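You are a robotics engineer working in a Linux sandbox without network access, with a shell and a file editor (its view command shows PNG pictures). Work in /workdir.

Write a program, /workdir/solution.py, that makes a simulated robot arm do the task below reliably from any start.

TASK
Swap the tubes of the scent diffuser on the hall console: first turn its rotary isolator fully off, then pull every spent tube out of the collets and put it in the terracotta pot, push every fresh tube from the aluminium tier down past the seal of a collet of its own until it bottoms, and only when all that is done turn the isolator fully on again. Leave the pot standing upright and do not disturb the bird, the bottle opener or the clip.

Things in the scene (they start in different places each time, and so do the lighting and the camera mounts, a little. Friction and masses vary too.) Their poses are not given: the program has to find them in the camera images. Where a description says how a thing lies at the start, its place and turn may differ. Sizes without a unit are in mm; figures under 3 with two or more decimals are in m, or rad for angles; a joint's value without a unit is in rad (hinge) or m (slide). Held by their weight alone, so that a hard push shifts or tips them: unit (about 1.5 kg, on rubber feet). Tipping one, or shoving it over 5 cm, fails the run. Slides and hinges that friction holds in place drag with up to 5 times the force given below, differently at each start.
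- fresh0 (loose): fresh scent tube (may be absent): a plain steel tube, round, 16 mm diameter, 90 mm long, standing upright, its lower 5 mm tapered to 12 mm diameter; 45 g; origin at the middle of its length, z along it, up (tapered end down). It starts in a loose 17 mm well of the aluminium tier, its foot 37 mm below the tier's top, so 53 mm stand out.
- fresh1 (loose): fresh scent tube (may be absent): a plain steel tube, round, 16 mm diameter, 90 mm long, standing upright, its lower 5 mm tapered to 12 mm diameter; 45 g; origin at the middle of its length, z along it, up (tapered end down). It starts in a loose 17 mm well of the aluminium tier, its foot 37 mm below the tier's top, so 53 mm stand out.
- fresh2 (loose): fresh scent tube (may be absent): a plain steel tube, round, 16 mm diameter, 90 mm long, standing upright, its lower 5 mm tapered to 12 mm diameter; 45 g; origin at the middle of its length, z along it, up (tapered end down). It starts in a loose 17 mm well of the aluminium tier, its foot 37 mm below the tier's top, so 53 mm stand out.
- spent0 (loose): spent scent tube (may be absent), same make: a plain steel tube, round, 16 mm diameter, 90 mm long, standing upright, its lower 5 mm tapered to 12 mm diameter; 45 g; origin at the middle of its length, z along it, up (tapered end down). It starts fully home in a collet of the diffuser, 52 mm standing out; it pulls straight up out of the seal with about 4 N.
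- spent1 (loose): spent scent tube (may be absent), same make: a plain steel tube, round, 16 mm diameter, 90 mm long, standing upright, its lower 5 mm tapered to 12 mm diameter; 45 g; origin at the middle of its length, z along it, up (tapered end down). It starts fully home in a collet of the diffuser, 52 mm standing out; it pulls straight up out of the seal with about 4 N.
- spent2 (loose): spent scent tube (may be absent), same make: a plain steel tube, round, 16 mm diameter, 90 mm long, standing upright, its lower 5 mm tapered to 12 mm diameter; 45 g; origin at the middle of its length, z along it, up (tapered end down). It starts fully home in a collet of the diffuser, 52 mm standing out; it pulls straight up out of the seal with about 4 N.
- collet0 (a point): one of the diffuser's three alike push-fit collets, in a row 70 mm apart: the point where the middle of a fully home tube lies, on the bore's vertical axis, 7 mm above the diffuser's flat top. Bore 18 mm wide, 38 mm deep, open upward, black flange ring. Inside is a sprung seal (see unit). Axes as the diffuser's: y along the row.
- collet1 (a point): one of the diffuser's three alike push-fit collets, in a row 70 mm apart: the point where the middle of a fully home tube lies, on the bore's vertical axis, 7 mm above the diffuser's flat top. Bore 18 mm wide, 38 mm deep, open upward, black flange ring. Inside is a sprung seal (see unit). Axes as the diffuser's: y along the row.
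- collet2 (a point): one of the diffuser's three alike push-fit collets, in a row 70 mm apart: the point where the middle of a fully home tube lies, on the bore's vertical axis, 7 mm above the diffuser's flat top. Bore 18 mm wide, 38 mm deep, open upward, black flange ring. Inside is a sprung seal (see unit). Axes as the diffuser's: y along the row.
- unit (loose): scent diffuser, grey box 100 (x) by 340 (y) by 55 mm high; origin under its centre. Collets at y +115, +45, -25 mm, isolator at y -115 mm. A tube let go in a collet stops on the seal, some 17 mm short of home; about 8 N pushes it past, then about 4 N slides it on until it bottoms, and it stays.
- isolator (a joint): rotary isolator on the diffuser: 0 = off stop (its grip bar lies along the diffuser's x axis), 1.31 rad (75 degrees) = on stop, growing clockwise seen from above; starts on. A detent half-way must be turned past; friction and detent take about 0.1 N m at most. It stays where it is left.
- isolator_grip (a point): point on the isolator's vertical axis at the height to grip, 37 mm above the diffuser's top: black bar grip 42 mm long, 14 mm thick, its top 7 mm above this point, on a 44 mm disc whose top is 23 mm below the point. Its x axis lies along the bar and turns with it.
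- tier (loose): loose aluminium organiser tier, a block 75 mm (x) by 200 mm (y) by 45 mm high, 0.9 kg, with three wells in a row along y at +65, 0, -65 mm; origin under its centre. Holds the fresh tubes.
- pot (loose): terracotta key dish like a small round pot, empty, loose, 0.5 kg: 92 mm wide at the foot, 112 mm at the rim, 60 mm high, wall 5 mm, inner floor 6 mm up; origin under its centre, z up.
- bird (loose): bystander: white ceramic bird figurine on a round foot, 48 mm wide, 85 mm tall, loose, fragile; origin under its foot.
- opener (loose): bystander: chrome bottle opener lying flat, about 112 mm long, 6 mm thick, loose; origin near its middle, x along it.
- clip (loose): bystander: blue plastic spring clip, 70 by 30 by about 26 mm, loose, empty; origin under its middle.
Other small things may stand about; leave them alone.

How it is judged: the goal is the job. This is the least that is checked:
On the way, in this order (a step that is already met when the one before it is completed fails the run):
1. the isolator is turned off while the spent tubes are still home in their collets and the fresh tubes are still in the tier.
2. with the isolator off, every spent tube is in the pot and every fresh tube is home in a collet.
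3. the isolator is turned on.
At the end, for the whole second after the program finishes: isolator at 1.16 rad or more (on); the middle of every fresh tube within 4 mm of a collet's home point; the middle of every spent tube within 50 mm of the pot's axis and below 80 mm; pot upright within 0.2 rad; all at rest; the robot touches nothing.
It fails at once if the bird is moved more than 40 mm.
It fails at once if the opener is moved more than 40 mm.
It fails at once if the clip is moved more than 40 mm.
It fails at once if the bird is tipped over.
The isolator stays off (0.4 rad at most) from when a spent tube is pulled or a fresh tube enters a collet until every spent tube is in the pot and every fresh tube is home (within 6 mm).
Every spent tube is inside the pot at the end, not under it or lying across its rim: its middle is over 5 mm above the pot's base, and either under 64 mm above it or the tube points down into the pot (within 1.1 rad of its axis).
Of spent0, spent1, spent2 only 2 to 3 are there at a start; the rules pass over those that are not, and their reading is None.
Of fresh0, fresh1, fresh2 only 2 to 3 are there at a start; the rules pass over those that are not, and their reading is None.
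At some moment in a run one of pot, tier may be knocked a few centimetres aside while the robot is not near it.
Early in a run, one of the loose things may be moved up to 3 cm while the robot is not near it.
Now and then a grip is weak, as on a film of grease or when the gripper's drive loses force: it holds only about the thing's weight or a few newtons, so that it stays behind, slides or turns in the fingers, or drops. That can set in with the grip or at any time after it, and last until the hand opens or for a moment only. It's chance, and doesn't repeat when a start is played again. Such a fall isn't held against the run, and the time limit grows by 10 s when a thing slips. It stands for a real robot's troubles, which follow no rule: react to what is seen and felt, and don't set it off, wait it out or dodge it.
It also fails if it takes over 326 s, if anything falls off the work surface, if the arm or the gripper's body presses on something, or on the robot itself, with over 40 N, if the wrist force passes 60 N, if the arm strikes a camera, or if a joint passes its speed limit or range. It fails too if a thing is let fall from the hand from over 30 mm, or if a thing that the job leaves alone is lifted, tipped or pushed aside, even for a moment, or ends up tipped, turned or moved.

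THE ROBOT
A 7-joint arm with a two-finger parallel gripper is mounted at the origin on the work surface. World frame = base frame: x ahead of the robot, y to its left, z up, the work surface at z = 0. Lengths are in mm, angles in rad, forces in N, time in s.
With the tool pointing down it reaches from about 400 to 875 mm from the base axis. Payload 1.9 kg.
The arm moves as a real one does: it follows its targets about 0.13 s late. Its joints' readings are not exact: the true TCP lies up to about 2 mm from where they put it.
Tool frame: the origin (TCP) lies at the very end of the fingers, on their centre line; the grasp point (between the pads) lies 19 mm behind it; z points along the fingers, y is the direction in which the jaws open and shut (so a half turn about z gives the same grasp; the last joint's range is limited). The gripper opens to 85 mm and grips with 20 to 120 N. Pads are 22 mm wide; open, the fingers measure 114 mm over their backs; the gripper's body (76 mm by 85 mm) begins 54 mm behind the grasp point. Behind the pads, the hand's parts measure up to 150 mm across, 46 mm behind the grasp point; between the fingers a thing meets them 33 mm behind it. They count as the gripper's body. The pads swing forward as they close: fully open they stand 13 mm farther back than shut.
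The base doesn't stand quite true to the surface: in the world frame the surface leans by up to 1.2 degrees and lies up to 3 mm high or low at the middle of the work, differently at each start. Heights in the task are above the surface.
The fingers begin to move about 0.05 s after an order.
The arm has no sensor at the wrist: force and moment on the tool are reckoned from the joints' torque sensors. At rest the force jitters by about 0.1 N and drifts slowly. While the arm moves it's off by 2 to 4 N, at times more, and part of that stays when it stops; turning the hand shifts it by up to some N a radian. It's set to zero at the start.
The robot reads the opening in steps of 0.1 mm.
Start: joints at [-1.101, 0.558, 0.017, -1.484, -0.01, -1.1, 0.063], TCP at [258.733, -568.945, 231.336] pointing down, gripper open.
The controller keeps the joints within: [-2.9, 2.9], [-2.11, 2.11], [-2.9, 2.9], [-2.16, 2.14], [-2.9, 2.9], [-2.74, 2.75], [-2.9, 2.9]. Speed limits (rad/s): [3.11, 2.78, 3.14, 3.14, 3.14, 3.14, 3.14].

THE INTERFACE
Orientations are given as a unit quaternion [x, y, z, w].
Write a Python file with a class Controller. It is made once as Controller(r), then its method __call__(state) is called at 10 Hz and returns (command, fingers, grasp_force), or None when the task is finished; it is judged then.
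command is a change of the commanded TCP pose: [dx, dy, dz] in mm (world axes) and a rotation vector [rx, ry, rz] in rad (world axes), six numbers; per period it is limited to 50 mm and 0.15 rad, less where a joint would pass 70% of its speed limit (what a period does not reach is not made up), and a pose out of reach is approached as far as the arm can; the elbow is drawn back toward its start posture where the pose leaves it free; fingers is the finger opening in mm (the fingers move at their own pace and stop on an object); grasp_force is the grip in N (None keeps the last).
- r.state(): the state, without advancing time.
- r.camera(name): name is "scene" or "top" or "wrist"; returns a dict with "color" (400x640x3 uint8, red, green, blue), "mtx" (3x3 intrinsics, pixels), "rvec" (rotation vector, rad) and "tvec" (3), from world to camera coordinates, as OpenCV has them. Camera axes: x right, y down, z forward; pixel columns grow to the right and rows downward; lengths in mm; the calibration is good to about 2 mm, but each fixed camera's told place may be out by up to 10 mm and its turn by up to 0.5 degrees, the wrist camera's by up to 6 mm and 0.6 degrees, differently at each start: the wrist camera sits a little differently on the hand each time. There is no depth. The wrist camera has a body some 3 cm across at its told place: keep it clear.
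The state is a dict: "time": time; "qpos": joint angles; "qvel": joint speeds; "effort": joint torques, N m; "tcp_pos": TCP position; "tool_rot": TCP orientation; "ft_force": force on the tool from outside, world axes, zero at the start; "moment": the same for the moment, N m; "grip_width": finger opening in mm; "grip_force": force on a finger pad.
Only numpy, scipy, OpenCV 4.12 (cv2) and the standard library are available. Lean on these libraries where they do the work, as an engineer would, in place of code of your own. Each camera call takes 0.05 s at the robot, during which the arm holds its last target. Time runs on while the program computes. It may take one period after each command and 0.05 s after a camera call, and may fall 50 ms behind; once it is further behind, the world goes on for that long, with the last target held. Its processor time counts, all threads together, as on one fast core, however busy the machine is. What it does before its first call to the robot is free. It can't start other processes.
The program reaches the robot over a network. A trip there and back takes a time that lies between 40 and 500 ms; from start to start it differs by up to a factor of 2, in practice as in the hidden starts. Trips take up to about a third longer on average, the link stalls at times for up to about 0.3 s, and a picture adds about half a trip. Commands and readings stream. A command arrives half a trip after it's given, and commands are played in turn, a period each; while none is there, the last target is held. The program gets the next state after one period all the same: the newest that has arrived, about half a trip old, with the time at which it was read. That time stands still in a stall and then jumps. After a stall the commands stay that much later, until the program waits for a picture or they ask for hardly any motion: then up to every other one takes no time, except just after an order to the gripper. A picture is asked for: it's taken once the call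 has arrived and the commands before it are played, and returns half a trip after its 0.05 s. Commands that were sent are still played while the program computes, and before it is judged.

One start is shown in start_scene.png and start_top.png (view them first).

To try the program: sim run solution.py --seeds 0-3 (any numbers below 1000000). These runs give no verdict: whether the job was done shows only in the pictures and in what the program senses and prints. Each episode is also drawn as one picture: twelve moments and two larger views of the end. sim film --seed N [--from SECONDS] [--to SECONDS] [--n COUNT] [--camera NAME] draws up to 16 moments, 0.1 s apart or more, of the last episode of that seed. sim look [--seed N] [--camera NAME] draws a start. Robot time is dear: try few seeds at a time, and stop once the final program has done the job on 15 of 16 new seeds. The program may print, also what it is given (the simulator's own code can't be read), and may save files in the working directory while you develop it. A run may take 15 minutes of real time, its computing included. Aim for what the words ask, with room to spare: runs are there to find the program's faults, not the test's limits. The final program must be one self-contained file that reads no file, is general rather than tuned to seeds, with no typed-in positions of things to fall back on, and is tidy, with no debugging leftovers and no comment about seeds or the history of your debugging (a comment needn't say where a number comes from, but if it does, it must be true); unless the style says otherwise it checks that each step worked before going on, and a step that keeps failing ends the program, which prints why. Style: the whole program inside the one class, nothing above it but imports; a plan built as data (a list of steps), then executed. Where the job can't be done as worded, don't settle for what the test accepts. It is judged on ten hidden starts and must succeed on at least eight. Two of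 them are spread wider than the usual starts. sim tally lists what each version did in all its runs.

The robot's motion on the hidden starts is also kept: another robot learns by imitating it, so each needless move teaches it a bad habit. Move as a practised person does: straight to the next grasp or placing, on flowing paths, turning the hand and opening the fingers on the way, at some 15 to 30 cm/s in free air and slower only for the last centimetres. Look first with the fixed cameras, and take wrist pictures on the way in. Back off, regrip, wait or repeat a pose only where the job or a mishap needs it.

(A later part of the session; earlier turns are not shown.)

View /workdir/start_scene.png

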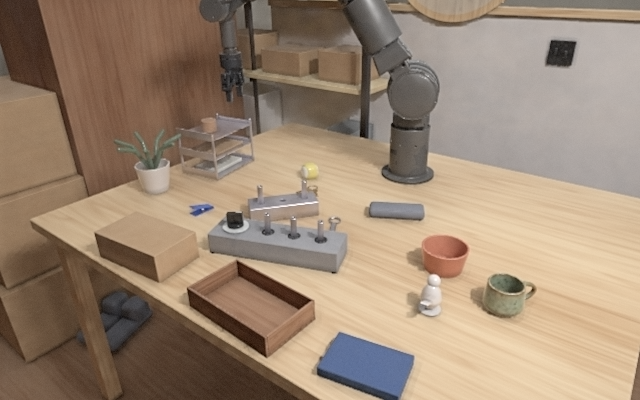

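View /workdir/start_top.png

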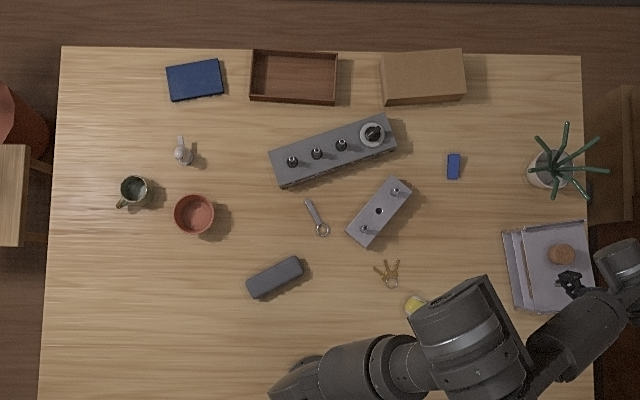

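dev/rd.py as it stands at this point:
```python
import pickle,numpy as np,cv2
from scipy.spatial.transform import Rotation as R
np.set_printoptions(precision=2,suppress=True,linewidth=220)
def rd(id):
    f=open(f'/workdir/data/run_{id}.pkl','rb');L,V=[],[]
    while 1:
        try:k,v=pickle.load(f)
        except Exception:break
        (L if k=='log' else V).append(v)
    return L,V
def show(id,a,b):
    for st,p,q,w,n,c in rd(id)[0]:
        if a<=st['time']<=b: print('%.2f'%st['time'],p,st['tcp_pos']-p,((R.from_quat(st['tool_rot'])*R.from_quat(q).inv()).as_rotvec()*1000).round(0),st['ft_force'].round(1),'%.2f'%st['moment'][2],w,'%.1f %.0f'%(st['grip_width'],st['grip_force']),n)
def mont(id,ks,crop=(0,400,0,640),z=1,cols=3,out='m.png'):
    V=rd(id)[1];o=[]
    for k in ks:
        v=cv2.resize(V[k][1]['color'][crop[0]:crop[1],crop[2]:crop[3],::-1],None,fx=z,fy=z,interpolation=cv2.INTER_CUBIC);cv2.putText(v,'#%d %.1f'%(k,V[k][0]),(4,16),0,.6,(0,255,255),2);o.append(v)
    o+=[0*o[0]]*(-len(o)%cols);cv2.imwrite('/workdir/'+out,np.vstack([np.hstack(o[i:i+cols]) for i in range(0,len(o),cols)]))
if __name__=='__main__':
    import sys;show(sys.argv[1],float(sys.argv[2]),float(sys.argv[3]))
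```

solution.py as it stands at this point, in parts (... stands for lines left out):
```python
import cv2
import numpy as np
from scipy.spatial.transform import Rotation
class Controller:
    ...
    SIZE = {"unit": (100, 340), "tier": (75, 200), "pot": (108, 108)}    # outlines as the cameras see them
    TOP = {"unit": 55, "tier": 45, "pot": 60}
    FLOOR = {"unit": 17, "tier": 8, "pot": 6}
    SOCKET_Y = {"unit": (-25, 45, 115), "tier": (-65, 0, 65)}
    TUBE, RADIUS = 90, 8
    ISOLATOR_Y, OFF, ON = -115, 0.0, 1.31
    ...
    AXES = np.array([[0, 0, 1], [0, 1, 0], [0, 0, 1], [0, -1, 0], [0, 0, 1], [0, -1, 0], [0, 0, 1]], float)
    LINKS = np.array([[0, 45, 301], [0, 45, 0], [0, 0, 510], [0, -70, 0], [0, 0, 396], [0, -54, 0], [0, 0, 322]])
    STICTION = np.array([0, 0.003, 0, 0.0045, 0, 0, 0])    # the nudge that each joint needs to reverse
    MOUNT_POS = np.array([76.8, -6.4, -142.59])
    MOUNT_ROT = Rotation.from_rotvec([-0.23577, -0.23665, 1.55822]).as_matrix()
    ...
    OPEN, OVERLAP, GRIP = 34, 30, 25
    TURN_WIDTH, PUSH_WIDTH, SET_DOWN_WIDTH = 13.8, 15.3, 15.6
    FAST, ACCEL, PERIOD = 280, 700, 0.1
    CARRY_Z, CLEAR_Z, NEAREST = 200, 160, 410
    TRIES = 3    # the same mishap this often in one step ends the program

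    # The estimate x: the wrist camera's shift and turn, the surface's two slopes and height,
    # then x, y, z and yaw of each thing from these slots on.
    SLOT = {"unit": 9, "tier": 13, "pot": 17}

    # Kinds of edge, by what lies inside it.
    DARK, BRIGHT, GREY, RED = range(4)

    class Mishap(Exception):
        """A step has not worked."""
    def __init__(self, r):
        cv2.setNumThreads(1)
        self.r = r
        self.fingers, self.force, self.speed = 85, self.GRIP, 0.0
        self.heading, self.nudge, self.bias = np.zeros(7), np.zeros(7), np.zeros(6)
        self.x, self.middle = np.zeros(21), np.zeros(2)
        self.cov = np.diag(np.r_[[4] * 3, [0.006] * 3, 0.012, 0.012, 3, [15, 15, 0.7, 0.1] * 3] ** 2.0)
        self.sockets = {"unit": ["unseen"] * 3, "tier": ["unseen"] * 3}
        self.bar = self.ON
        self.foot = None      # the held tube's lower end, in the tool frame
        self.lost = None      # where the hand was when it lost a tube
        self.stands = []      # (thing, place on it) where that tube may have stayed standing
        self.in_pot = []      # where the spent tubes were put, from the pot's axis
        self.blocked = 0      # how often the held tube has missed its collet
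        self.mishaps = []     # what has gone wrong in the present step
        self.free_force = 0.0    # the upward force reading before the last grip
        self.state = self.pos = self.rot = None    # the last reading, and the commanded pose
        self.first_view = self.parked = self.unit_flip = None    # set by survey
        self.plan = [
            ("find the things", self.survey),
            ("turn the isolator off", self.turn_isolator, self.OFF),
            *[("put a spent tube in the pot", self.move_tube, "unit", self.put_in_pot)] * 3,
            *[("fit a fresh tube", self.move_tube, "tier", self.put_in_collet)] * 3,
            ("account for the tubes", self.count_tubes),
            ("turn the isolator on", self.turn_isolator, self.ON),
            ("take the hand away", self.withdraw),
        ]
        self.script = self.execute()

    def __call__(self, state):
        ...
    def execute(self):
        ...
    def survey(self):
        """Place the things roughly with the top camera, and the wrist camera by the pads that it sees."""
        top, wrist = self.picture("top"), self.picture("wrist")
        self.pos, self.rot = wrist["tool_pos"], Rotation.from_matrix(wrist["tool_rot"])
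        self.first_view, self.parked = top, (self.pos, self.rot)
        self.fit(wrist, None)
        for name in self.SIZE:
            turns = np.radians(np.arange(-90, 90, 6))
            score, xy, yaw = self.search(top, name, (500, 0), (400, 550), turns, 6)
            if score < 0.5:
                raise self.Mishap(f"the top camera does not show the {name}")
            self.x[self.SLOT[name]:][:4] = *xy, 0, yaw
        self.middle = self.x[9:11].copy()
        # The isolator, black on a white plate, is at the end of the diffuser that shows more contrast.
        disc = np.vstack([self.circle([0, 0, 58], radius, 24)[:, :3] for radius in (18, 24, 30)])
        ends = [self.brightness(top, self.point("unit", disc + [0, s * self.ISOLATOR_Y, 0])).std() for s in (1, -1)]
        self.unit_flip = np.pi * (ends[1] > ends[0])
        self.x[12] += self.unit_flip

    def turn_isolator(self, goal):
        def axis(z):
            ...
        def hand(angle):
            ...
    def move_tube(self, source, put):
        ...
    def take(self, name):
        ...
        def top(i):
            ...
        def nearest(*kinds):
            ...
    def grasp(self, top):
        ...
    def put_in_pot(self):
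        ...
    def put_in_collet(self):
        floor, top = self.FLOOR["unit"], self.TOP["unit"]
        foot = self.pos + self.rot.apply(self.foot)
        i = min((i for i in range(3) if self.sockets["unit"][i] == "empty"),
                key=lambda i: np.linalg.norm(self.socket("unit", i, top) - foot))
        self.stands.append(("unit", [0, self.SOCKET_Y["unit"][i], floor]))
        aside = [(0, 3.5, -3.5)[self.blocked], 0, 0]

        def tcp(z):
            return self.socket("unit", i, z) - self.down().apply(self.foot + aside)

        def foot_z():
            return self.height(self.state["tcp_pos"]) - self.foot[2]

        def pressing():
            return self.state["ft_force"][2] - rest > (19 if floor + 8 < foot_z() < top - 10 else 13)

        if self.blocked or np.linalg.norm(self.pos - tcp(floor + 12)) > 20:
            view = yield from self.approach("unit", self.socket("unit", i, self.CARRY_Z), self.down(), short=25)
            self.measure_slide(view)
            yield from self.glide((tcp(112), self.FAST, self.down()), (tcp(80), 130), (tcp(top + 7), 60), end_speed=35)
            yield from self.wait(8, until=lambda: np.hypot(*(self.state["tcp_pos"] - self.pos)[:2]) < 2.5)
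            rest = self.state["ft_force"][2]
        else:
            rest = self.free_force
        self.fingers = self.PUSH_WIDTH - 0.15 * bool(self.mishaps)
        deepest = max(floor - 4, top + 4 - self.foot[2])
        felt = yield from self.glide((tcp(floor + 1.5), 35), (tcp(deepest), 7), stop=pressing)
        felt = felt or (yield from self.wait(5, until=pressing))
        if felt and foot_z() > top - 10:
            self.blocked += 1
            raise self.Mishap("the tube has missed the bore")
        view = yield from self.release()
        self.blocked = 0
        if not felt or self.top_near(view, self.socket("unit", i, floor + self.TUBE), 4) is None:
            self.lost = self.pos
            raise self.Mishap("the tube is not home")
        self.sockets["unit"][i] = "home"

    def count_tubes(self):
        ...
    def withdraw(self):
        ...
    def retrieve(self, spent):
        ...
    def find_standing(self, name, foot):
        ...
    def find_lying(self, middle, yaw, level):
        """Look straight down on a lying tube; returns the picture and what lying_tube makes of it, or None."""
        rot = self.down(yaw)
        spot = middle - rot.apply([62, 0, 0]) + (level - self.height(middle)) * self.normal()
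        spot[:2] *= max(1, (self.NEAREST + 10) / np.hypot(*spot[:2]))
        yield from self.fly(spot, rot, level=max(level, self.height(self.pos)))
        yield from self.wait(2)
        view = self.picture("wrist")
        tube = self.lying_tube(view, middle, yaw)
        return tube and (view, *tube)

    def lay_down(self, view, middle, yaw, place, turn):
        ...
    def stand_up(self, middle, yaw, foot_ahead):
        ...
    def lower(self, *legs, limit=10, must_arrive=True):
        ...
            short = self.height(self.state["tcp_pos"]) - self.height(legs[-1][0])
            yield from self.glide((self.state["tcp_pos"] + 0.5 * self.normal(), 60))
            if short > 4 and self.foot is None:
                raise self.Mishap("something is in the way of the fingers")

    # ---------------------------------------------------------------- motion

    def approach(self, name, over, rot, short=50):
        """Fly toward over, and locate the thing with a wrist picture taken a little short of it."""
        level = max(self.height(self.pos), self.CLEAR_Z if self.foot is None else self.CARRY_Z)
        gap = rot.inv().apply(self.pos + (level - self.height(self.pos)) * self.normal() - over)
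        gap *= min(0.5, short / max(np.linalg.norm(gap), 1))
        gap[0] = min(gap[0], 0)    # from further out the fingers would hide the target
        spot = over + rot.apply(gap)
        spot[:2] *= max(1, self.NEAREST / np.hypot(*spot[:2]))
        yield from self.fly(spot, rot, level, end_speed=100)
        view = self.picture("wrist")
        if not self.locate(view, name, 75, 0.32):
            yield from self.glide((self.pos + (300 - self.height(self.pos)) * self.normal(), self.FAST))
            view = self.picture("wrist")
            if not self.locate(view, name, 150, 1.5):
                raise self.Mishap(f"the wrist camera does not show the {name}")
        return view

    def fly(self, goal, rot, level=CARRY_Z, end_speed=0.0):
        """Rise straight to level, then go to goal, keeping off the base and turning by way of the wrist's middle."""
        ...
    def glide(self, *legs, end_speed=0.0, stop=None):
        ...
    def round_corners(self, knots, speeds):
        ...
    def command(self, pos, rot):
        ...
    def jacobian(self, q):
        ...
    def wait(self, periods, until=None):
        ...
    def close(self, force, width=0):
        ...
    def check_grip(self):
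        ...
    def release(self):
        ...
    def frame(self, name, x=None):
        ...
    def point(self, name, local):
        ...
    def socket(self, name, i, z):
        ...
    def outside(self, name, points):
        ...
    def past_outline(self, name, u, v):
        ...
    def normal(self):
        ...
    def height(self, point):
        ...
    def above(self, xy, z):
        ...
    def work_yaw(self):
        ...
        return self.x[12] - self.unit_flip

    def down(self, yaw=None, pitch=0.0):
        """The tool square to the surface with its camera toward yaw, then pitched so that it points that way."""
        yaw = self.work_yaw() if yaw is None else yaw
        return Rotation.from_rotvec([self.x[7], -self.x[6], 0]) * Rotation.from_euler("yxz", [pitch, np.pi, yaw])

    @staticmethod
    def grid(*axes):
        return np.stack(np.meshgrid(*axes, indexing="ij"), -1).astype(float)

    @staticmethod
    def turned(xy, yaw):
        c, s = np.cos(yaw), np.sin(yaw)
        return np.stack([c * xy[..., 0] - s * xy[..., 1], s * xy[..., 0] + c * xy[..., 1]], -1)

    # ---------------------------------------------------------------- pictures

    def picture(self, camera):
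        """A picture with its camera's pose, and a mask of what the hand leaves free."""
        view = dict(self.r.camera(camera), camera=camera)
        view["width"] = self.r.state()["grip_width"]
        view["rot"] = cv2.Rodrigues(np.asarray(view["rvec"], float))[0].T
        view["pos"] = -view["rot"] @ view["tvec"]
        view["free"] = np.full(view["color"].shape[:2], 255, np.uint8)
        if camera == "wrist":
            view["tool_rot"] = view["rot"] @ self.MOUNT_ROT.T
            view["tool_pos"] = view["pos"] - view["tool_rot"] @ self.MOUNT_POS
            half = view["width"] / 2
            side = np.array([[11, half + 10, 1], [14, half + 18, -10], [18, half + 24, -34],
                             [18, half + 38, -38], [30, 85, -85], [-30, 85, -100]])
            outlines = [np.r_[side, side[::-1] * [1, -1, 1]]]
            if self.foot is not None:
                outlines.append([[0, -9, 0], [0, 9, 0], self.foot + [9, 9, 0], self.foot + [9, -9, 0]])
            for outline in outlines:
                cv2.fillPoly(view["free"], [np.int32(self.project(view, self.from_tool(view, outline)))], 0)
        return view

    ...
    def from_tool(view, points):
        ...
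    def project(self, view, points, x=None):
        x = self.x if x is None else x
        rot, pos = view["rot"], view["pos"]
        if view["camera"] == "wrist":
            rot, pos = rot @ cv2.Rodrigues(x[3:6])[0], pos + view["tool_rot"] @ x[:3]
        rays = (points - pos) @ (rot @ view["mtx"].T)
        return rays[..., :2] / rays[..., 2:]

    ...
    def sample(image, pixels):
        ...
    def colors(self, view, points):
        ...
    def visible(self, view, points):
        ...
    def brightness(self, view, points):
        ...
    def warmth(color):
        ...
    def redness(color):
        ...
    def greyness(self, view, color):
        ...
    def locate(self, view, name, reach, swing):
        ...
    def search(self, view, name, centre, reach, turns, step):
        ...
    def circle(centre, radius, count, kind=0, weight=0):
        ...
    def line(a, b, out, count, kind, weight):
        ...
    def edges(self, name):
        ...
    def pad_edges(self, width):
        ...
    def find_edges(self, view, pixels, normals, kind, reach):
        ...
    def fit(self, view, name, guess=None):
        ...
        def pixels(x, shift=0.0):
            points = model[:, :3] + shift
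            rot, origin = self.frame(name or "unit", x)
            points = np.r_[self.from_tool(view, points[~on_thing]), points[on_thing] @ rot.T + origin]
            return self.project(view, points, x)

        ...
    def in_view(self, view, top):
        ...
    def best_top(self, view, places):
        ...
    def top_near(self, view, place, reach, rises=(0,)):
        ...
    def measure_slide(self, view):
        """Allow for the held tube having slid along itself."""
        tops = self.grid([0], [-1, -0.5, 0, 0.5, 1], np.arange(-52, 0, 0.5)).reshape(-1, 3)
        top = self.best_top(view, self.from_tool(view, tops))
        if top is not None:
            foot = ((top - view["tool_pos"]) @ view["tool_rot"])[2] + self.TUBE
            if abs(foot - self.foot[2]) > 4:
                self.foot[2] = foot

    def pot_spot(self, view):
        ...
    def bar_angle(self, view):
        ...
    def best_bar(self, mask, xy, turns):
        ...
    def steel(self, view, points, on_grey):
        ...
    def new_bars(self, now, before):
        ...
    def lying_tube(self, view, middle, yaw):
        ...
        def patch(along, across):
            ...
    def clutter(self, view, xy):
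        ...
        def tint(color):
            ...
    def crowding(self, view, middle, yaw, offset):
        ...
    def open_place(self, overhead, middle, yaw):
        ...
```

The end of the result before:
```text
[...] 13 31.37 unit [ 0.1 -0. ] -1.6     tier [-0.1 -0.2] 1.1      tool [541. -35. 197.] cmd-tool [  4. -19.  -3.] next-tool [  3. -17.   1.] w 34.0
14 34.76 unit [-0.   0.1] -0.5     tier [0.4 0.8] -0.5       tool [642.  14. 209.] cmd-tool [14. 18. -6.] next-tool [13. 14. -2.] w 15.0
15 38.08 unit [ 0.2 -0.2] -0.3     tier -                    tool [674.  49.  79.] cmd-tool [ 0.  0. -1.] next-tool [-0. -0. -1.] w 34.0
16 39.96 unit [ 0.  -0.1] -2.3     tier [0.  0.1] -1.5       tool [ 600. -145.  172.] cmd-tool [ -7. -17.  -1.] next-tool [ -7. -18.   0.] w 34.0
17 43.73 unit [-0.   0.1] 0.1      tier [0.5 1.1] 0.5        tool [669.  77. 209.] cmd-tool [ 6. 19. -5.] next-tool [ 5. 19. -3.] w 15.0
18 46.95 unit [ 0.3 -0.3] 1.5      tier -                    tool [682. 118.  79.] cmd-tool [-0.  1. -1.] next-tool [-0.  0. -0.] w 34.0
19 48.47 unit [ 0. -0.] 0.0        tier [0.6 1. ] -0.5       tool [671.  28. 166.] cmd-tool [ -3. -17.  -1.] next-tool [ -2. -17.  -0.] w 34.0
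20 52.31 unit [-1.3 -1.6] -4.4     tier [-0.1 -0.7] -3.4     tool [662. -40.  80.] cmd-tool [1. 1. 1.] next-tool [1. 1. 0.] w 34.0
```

```bash
cd /workdir && cat > dev/off9.py <<'E'
import sys;sys.path.insert(0,'dev');sys.path.insert(0,'.')
from rd import *
from solution import Controller
L,V=rd(300622);c=Controller(None);c.middle=V[-1][3];v=V[10][1];o=[]
for x in V[11][2],V[17][2]:
    c.x=x;z=4
    im=cv2.resize(v['color'][:240,120:300,::-1],None,fx=z,fy=z,interpolation=cv2.INTER_CUBIC)
    P=[c.point('tier',c.edges('tier')[:,:3])]+[c.point('tier',c.circle([0,y,h],8,16)[:,:3]) for y in (-65,0,65) for h in (45,98)]
    for p in c.project(v,np.vstack(P)): cv2.circle(im,tuple(np.int32((p-[120,0]+.5)*z)),1,(0,0,255),-1)
    o.append(im)
    for i in range(3):
        t=c.socket('tier',i,98);s=c.top_near(v,t,7);print(i,None if s is None else (s-t).round(1))
cv2.imwrite('m.png',np.hstack(o))
E
python3 dev/off9.py
```

View /workdir/m.png

```text
0 [2.  1.1 0. ]
1 [2.1 1.1 0. ]
2 None
0 [-2.9 -0.4 -0. ]
1 [-2.6 -0.4  0. ]
2 None
```

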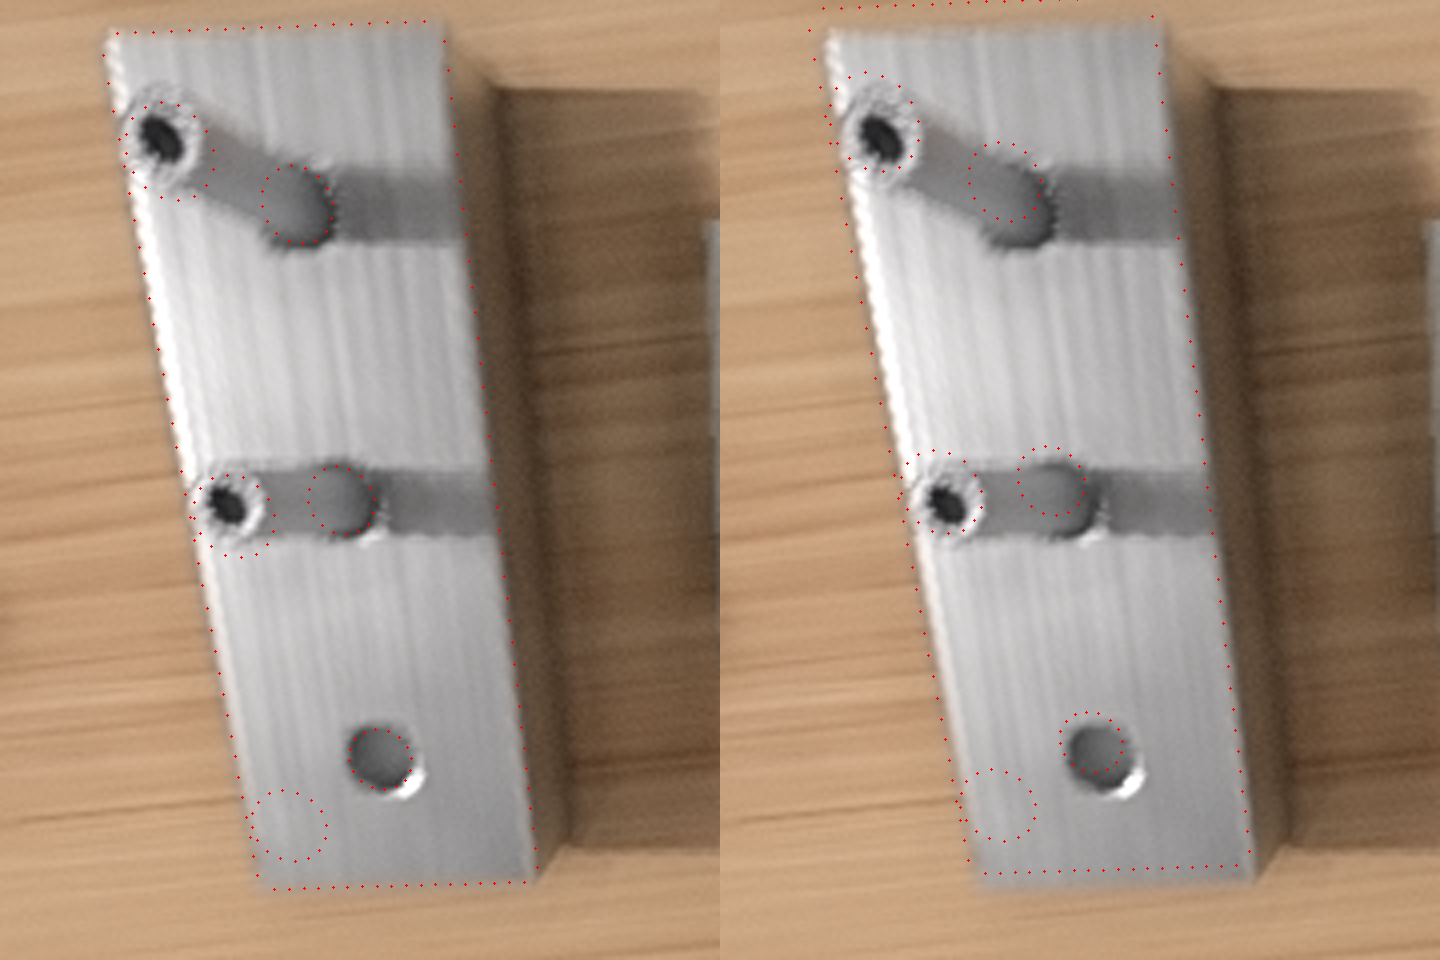

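```bash
cd /workdir && cp solution.py dev/sol_prev.py && python3 - <<'E'
s=open('solution.py').read()
def rep(a,b):
    global s
    assert s.count(a)==1,a
    s=s.replace(a,b)
rep("np.zeros(21), np.zeros(2)","np.zeros(23), np.zeros(2)")
rep("[15, 15, 0.7, 0.1] * 3] ** 2.0)","[15, 15, 0.7, 0.1] * 3, 0.008, 0.04] ** 2.0)")
rep("""        rot, pos = view["rot"], view["pos"]
        if view["camera"] == "wrist":
            rot, pos = rot @ cv2.Rodrigues(x[3:6])[0], pos + view["tool_rot"] @ x[:3]
        rays = (points - pos) @ (rot @ view["mtx"].T)
        return rays[..., :2] / rays[..., 2:]
""","""        rot, pos, (zoom, bulge) = view["rot"], view["pos"], (0, 0)
        if view["camera"] == "wrist":
            rot, pos, (zoom, bulge) = rot @ cv2.Rodrigues(x[3:6])[0], pos + view["tool_rot"] @ x[:3], x[21:]
        rays = (points - pos) @ rot
        rays = rays[..., :2] / rays[..., 2:]
        rays *= 1 + zoom + bulge * np.minimum((rays ** 2).sum(-1, keepdims=True), 1.5)
        return rays * np.diag(view["mtx"])[:2] + view["mtx"][:2, 2]
""")
rep("""    # then x, y, z and yaw of each thing from these slots on.
""","""    # then x, y, z and yaw of each thing from these slots on, and last that camera's focal error and radial distortion.
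""")
open('solution.py','w').write(s)
E
cat > dev/off10.py <<'E'
import sys;sys.path.insert(0,'dev');sys.path.insert(0,'.')
from rd import *
from solution import Controller
for id in sys.argv[1:]:
  L,V=rd(id);T=np.array([l[0]['time'] for l in L]);print('==',id,V[1][1]['mtx'][0])
  for sig in (1e-6,1e-6),(.008,.04),(1e-6,.06):
    c=Controller(None);c.cov[21,21],c.cov[22,22]=np.square(sig)
    c.fit(V[1][1],None);c.x[9:21]=V[2][2][9:21];c.middle=V[-1][3];rows=[];tier=False
    for k in range(2,len(V)-1):
        t,v,x,m=V[k];xn=V[k+1][2]
        if np.allclose(x,xn) or v['camera']!='wrist': continue
        d={n:abs(xn-x)[j:j+2].sum() for n,j in c.SLOT.items()};name=max(d,key=d.get);j=c.SLOT[name]
        ok=c.fit(v,name,xn[[j,j+1,j+3]])
        tops=[]
        if name=='tier':
            for i in range(3):
                tp=c.socket('tier',i,98);s=c.top_near(v,tp,5)
                if s is not None: tops.append((s-tp)[:2].round(1))
        rows.append((name,k,c.x[j:j+2].round(1),tops,ok))
    print(' sig',sig,'lens',c.x[21:].round(4),'+-',np.sqrt(np.diag(c.cov))[21:].round(4),'mount',c.x[:3].round(1),(c.x[3:8]*1000).round(0),c.x[8].round(1))
    print('   unit',*[r[2] for r in rows if r[0]=='unit'],all(r[4] for r in rows))
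    print('   tier',*[(str(r[2])+':'+''.join(map(str,r[3]))) for r in rows if r[0]=='tier'])
E
python3 dev/off10.py 300622 120949 55264 92452 968702 254301
```

```text
== 300622 [292.76   0.   326.11]
 sig (1e-06, 1e-06) lens [-0. -0.] +- [0. 0.] mount [ 4.5 -0.7 -1.6] [ 0. -5. -3.  7. -6.] -0.6
   unit [ 551.  -111.8] [ 553.  -111.7] [ 554.4 -110.5] [ 551.3 -113. ] [ 551.  -112.1] [ 551.2 -111.9] [ 551.  -112.4] [ 551.2 -113.4] True
   tier [566.5 153.4]:[2.1 1.1][2.2 1. ] [571.3 154.8]:[-0.6  0.3]
 sig (0.008, 0.04) lens [-0.01  0.  ] +- [0.01 0.  ] mount [ 4.3 -0.8 -0.5] [-1. -5. -3.  6. -7.] -0.1
   unit [ 551.1 -111.7] [ 552.9 -111.9] [ 554.3 -110.7] [ 551.2 -113.3] [ 551.  -112.3] [ 551.3 -112.1] [ 551.  -112.7] [ 551.3 -113.4] True
   tier [566.2 153.4]:[2.1 1. ][2.5 1. ] [571.3 154.8]:[-0.6  0.2]
 sig (1e-06, 0.06) lens [-0.  0.] +- [0. 0.] mount [ 4.7 -0.9 -1.5] [-1. -4. -3.  7. -7.] -0.8
   unit [ 551.1 -111.8] [ 553.  -111.8] [ 554.4 -110.7] [ 551.  -113.3] [ 550.8 -112.4] [ 551.1 -112.1] [ 550.8 -112.6] [ 551.1 -113.5] True
   tier [566.4 153.4]:[1.9 0.9][2.2 1. ] [571.1 154.8]:[-0.6  0.3]
== 120949 [292.76   0.   326.11]
 sig (1e-06, 1e-06) lens [-0.  0.] +- [0. 0.] mount [ 3.3  3.5 -2.2] [-1.  5.  4. -9. 10.] 0.2
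   unit [621.2 -24. ] [622.  -23.2] [622.4 -22.9] [620.8 -23.3] [619.9 -23.6] [619.7 -23.6] [619.6 -23.5] [619.5 -23.9] True
   tier [ 453.9 -200.9]:[0.9 0.4][1.1 0.7][1.1 0.5] [ 453.3 -200.1]:[0.8 1.2][1.  1.4] [ 453.1 -199.8]:[1.1 0.9][1.3 1.1] [ 452.8 -199.5]:[1.1 1.1]
 sig (0.008, 0.04) lens [0. 0.] +- [0. 0.] mount [ 3.3  3.3 -2.6] [ -0.   6.   4. -10.   9.] -0.3
   unit [621.1 -24. ] [621.7 -23.3] [622.4 -23.3] [620.8 -23.5] [619.8 -23.8] [619.6 -23.8] [619.6 -23.8] [619.5 -24. ] True
   tier [ 454. -201.]:[0.9 0.4][1.1 0.4][1.1 0.4] [ 453.3 -200.2]:[0.6 1.2][1.  1.1] [ 453.1 -200. ]:[1.  0.8][1.1 0.9] [ 452.7 -199.7]:[1. 1.]
 sig (1e-06, 0.06) lens [0. 0.] +- [0. 0.] mount [ 3.3  3.3 -2.3] [ -0.   6.   4. -10.   9.] -0.1
   unit [621.3 -24. ] [621.7 -23.4] [622.4 -23.3] [620.8 -23.6] [619.8 -23.8] [619.7 -23.8] [619.6 -23.8] [619.5 -24. ] True
   tier [ 454. -201.]:[0.8 0.4][1.1 0.5][1.1 0.4] [ 453.3 -200.2]:[0.6 1.2][1.  1.2] [ 453.1 -200. ]:[1.  0.7][1.1 0.9] [ 452.8 -199.7]:[1.1 1.1]
== 55264 [292.76   0.   326.11]
 sig (1e-06, 1e-06) lens [0. 0.] +- [0. 0.] mount [ 0.6 -2.3  3.3] [ -7.  -3.  -1. -10.   8.] -1.1
   unit [641.9 -83.8] [642.3 -83.3] [642.6 -83. ] [640.8 -83.5] [640.3 -83.4] [640.2 -83.4] [640.1 -83.4] [640.  -83.6] True
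   tier [ 457.7 -237.6]:[1.6 0.5][1.5 0.2][1.6 0.1] [ 457.3 -236.7]:[1.7 1. ][1.4 0.6] [ 457.6 -236.3]:[1.8 0.8]
 sig (0.008, 0.04) lens [0.01 0.  ] +- [0. 0.] mount [ 0.7 -2.5  2.4] [-5. -2. -2. -9.  6.] -1.9
   unit [641.7 -83.8] [642.  -83.5] [642.5 -83.5] [640.8 -83.7] [640.2 -83.6] [640.1 -83.6] [640.  -83.6] [639.9 -83.8] True
   tier [ 457.7 -237.7]:[1.6 0.5][ 1.6 -0. ][1.6 0. ] [ 457.3 -236.8]:[1.8 0.6][1.2 0.5] [ 457.6 -236.4]:[1.7 0.4]
 sig (1e-06, 0.06) lens [0. 0.] +- [0. 0.] mount [ 0.5 -2.5  3.2] [ -6.  -2.  -2. -10.   6.] -1.3
   unit [641.8 -83.8] [642.  -83.5] [642.6 -83.5] [640.8 -83.8] [640.2 -83.7] [640.1 -83.7] [640.  -83.7] [639.9 -83.8] True
   tier [ 457.8 -237.8]:[1.6 0.5][1.7 0.1][1.6 0.1] [ 457.4 -236.9]:[1.9 1. ][1.3 0.6] [ 457.7 -236.5]:[1.8 0.6]
== 92452 [292.76   0.   326.11]
 sig (1e-06, 1e-06) lens [0. 0.] +- [0. 0.] mount [-2.3 -0.4  4. ] [-0.  8.  0.  5. -9.] 3.5
   unit [678.5  73.8] [679.1  74.2] [679.4  73.8] [678.1  73.6] [677.4  73.8] [677.3  73.8] [677.4  73.7] True
   tier [ 561.4 -151.9]:[-0.2  0.8][-0.1  0.1] [ 561.5 -151.8]:[-0.3  0.7]
 sig (0.008, 0.04) lens [0.01 0.  ] +- [0. 0.] mount [-2.2 -0.5  3.2] [  1.   9.   0.   7. -10.] 2.9
   unit [678.7  74. ] [678.7  73.9] [679.4  73.7] [678.1  73.5] [677.5  73.8] [677.3  73.8] [677.4  73.6] True
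   tier [ 561.3 -151.9]:[-0.2  0.6][-0.1  0.1] [ 561.5 -151.8]:[-0.3  0.7]
 sig (1e-06, 0.06) lens [0. 0.] +- [0. 0.] mount [-2.4 -0.5  4. ] [ 0.  9. -0.  5. -9.] 3.4
   unit [678.6  73.9] [678.7  73.9] [679.5  73.7] [678.1  73.5] [677.4  73.8] [677.4  73.7] [677.4  73.6] True
   tier [ 561.5 -152. ]:[-0.2  0.8][-0.1  0.1] [ 561.5 -151.8]:[-0.3  0.7]
== 968702 [292.76   0.   326.11]
 sig (1e-06, 1e-06) lens [0. 0.] +- [0. 0.] mount [-1.  -0.6  2.8] [ 1.  6.  3. 14.  6.] 1.8
   unit [687.2  35.2] [687.7  35.6] [688.1  35.5] [687.   34.1] [686.5  34.1] [686.5  34.2] [686.6  34.2] [686.4  33.9] True
   tier [ 485.3 -135.8]:[ 2.1 -0.6][ 1.1 -0.9][ 0.1 -1. ] [468.3 -83. ]:[0.3 0.2] [467.6 -81.3]:[ 0.2 -0.5] [467.8 -82. ]:[0.  0.4] [466.5 -79.7]:[ 2.2 -2.5][3.8 3.8][-3.8  0.5] [468.1 -80.1]:[ 0.1 -1.9][2.2 3.8]
 sig (0.008, 0.04) lens [0. 0.] +- [0. 0.] mount [-1.  -0.7  2.2] [ 2.  6.  3. 16.  6.] 1.2
   unit [687.   35.5] [687.5  35.5] [688.1  35.4] [687.  34.] [686.5  34. ] [686.5  34.1] [686.8  34.2] [686.6  33.9] True
   tier [ 485.3 -136. ]:[ 1.6 -0.8][ 1.  -1.1][ 0.4 -1.1] [468.2 -82.9]:[0.2 0. ] [467.3 -80.4]:[ 0.6 -1.4] [467.4 -80.8]:[ 0.3 -0.9] [467.  -79.9]:[ 1.3 -2.6][3.3 3.8][-4.   0.1] [467.3 -80.3]:[ 0.3 -1.6][3.3 3.8]
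 sig (1e-06, 0.06) lens [0. 0.] +- [0. 0.] mount [-1.  -0.8  2.7] [ 1.  7.  3. 14.  6.] 1.7
   unit [687.1  35.5] [687.6  35.4] [688.3  35.3] [687.1  34. ] [686.5  34. ] [686.5  34. ] [686.6  34.1] [686.4  33.8] True
   tier [ 485.5 -136. ]:[ 1.8 -0.6][ 1. -1.][ 0.1 -1. ] [468.2 -83. ]:[0.2 0. ] [467.3 -80.4]:[ 0.6 -1.4] [467.9 -82.2]:[-0.1  0.5] [466.6 -79.8]:[ 1.9 -2.5][3.8 4. ][-3.9  0.6] [468.1 -80.3]:[ 0.  -1.9][2.2 3.8]
== 254301 [292.76   0.   326.11]
 sig (1e-06, 1e-06) lens [0. 0.] +- [0. 0.] mount [ 4.3 -0.5 -0.4] [-1. -1. -4. -2. 14.] 0.1
   unit [574.    3.8] [574.    4.9] [574.9   4.3] [573.5   2.9] [573.1   4.1] [572.6   4.2] [572.8   4.2] [572.5   2.7] True
   tier [ 471.7 -295. ]:[-0.5 -0.3][-0.6 -0.8][-0.2 -0.8] [ 471.3 -294.3]:[-0.6 -0.3] [ 471.  -294.3]:[-0.7 -0.3]
 sig (0.008, 0.04) lens [0. 0.] +- [0. 0.] mount [ 4.3 -0.6 -0.7] [-0. -0. -4.  1. 14.] -0.1
   unit [574.    3.8] [573.9   4.7] [575.    4.2] [573.6   2.9] [573.2   4. ] [572.8   4.2] [572.9   4.2] [572.6   2.6] True
   tier [ 471.7 -295.1]:[-0.5 -0.3][-0.5 -1. ][-0.2 -1. ] [ 471.3 -294.4]:[-0.6 -0.3] [ 471.  -294.4]:[-0.6 -0.5]
 sig (1e-06, 0.06) lens [0. 0.] +- [0. 0.] mount [ 4.2 -0.6 -0.5] [-0. -0. -4. -0. 14.] -0.0
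   unit [574.    3.8] [573.9   4.6] [575.1   4.2] [573.6   2.9] [573.3   4. ] [572.8   4.1] [572.9   4.1] [572.6   2.6] True
   tier [ 471.8 -295.1]:[-0.5 -0.2][-0.8 -0.8][-0.4 -0.8] [ 471.4 -294.4]:[-0.6 -0.3] [ 471.1 -294.4]:[-0.8 -0.5]
```

```bash
cd /workdir && cp dev/sol_prev.py solution.py && python3 - <<'E'
s=open('solution.py').read()
def rep(a,b):
    global s
    assert s.count(a)==1,a
    s=s.replace(a,b)
rep("np.zeros(21), np.zeros(2)","np.zeros(22), np.zeros(2)")
rep("[15, 15, 0.7, 0.1] * 3] ** 2.0)","[15, 15, 0.7, 0.1] * 3, 0.05] ** 2.0)")
rep("""pos + view["tool_rot"] @ x[:3]
""","""pos + view["tool_rot"] @ x[:3] - x[21] * view["lag"]
""")
rep("""    # then x, y, z and yaw of each thing from these slots on.
""","""    # then x, y, z and yaw of each thing from these slots on, and last how far a picture taken on the move
    # is behind its told pose, as a share of the arm's lag behind its target.
""")
rep("""            half = view["width"] / 2
""","""            view["lag"] = np.zeros(3) if self.pos is None else self.pos - view["tool_pos"]
            half = view["width"] / 2
""")
rep("""    @staticmethod
    def from_tool(view, points):
        return points @ view["tool_rot"].T + view["tool_pos"]
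""","""    def from_tool(self, view, points, x=None):
        return points @ view["tool_rot"].T + view["tool_pos"] - (self.x if x is None else x)[21] * view["lag"]
""")
rep("self.from_tool(view, points[~on_thing])","self.from_tool(view, points[~on_thing], x)")
rep("""((top - view["tool_pos"]) @ view["tool_rot"])[2]""","""((top - self.from_tool(view, np.zeros(3))) @ view["tool_rot"])[2]""")
rep("deepest = max(floor - 4,","deepest = max(floor - 9,")
rep("""        view = self.picture("wrist")
        if not self.locate(view, name, 75, 0.32):""","""        view, before = self.picture("wrist"), self.frame(name)[1]
        if not self.locate(view, name, 75, 0.32):""")
rep("""does not show the {name}")
        return view
""","""does not show the {name}")
        moved = self.frame(name)[1] - before
        if np.linalg.norm(moved) > 25 and not again:    # it has been knocked, and may still have been sliding
            return (yield from self.approach(name, over + moved, rot, short, again=True))
        return view
""")
rep("def approach(self, name, over, rot, short=50):","def approach(self, name, over, rot, short=50, again=False):")
open('solution.py','w').write(s)
E
cat > dev/off10.py <<'E'
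import sys;sys.path.insert(0,'dev');sys.path.insert(0,'.')
from rd import *
from solution import Controller
for id in sys.argv[1:]:
  L,V=rd(id);T=np.array([l[0]['time'] for l in L]);print('==',id)
  for k,(t,v,x,m) in enumerate(V):
    if v['camera']=='wrist': v['lag']=L[max(np.searchsorted(T,t-.05)-2,0)][1]-v['tool_pos'] if k>1 else np.zeros(3)
  for sig in 1e-6,.05:
    c=Controller(None);c.cov[21,21]=sig**2
    c.fit(V[1][1],None);c.x[9:21]=V[2][2][9:21];c.middle=V[-1][3];rows=[];tier=False
    for k in range(2,len(V)-1):
        t,v,x,m=V[k];xn=V[k+1][2]
        if np.allclose(x,xn) or v['camera']!='wrist': continue
        d={n:abs(xn-x)[j:j+2].sum() for n,j in c.SLOT.items()};name=max(d,key=d.get);j=c.SLOT[name]
        ok=c.fit(v,name,xn[[j,j+1,j+3]])
        rows.append((name,k,c.x[j:j+2].round(1),c.x[21],ok))
    print(' lam',np.array([r[3] for r in rows]),np.sqrt(c.cov[21,21]).round(3),'mount',c.x[:3].round(1),(c.x[3:8]*1000).round(0),c.x[8].round(1))
    print('   unit',*[r[2] for r in rows if r[0]=='unit'],all(r[4] for r in rows))
E
python3 dev/off10.py 300622 120949 55264 92452 968702 254301
```

```text
== 300622
 lam [ 0. -0. -0.  0.  0.  0.  0.  0.  0.  0.  0.  0.] 0.0 mount [ 4.5 -0.7 -1.6] [ 0. -5. -3.  7. -6.] -0.6
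   unit [ 551.  -111.8] [ 553.  -111.7] [ 554.4 -110.5] [ 551.3 -113. ] [ 551.  -112.1] [ 551.2 -111.9] [ 551.  -112.4] [ 551.2 -113.4] True
 lam [0.   0.   0.   0.05 0.05 0.05 0.06 0.07 0.07 0.07 0.07 0.07] 0.012 mount [ 4.8 -1.1 -1.4] [-2. -3. -3.  5. -9.] -0.7
   unit [ 551.  -111.8] [ 553.  -111.7] [ 553.9 -111.4] [ 551.5 -112.1] [ 551.2 -112. ] [ 551.3 -111.7] [ 551.1 -111.8] [ 550.9 -112.4] True
== 120949
 lam [ 0. -0. -0. -0. -0. -0. -0. -0. -0. -0. -0. -0. -0. -0.  0.] 0.0 mount [ 3.3  3.5 -2.2] [-1.  5.  4. -9. 10.] 0.2
   unit [621.2 -24. ] [622.  -23.2] [622.4 -22.9] [620.8 -23.3] [619.9 -23.6] [619.7 -23.6] [619.6 -23.5] [619.5 -23.9] True
 lam [ 0.   -0.02 -0.02 -0.01 -0.01 -0.01 -0.01 -0.01 -0.01 -0.01 -0.01 -0.   -0.   -0.    0.  ] 0.011 mount [ 3.3  3.5 -2.2] [-1.  5.  4. -9. 11.] 0.2
   unit [621.2 -24. ] [622.1 -22.9] [622.6 -23. ] [620.9 -23.4] [620.1 -23.5] [619.8 -23.5] [619.6 -23.5] [619.5 -23.8] True
== 55264
 lam [ 0. -0. -0. -0. -0. -0. -0. -0. -0. -0. -0. -0.  0.  0.] 0.0 mount [ 0.6 -2.3  3.3] [ -7.  -3.  -1. -10.   8.] -1.1
   unit [641.9 -83.8] [642.3 -83.3] [642.6 -83. ] [640.8 -83.5] [640.3 -83.4] [640.2 -83.4] [640.1 -83.4] [640.  -83.6] True
 lam [ 0.   -0.02 -0.02 -0.01 -0.01 -0.   -0.   -0.   -0.01 -0.   -0.   -0.    0.    0.  ] 0.011 mount [ 0.6 -2.3  3.3] [ -7.  -3.  -1. -10.   8.] -1.1
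   unit [641.9 -83.8] [642.4 -83. ] [642.6 -83.1] [640.9 -83.6] [640.4 -83.4] [640.2 -83.5] [640.  -83.5] [640.  -83.6] True
== 92452
 lam [-0. -0. -0. -0. -0. -0. -0. -0.  0.  0.  0.  0.] 0.0 mount [-2.3 -0.4  4. ] [-0.  8.  0.  5. -9.] 3.5
   unit [678.5  73.8] [679.1  74.2] [679.4  73.8] [678.1  73.6] [677.4  73.8] [677.3  73.8] [677.4  73.7] True
 lam [-0.01 -0.03 -0.03 -0.01 -0.01 -0.   -0.   -0.    0.    0.    0.    0.  ] 0.012 mount [-2.3 -0.5  4. ] [-0.  8.  0.  4. -9.] 3.5
   unit [678.8  73.9] [679.2  74.6] [679.6  73.8] [678.2  73.6] [677.4  73.8] [677.3  73.7] [677.4  73.7] True
== 968702
 lam [-0. -0. -0. -0. -0. -0. -0. -0. -0. -0. -0. -0. -0. -0. -0.  0.  0.] 0.0 mount [-1.  -0.6  2.8] [ 1.  6.  3. 14.  6.] 1.8
   unit [687.2  35.2] [687.7  35.6] [688.1  35.5] [687.   34.1] [686.5  34.1] [686.5  34.2] [686.6  34.2] [686.4  33.9] True
 lam [-0.   -0.02 -0.02 -0.   -0.   -0.   -0.   -0.   -0.   -0.   -0.   -0.   -0.   -0.   -0.    0.    0.  ] 0.01 mount [-1.1 -0.6  2.7] [ 2.  6.  3. 15.  6.] 1.6
   unit [687.3  35.3] [687.6  35.8] [688.2  35.4] [687.1  34.1] [686.5  34.2] [686.5  34.2] [686.8  34.3] [686.6  34. ] True
== 254301
 lam [-0. -0. -0.  0.  0.  0.  0.  0.  0.  0.  0.  0.  0.  0.] 0.0 mount [ 4.3 -0.5 -0.4] [-1. -1. -4. -2. 14.] 0.1
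   unit [574.    3.8] [574.    4.9] [574.9   4.3] [573.5   2.9] [573.1   4.1] [572.6   4.2] [572.8   4.2] [572.5   2.7] True
 lam [-0.   -0.03 -0.03  0.02  0.02  0.03  0.03  0.03  0.03  0.03  0.03  0.03  0.03  0.03] 0.011 mount [ 4.3 -0.5 -0.4] [-1. -1. -4. -1. 14.] 0.1
   unit [574.    3.8] [574.1   5.2] [574.6   4.4] [573.    3.1] [572.8   3.6] [572.4   3.7] [572.6   3.5] [572.6   3.3] True
```

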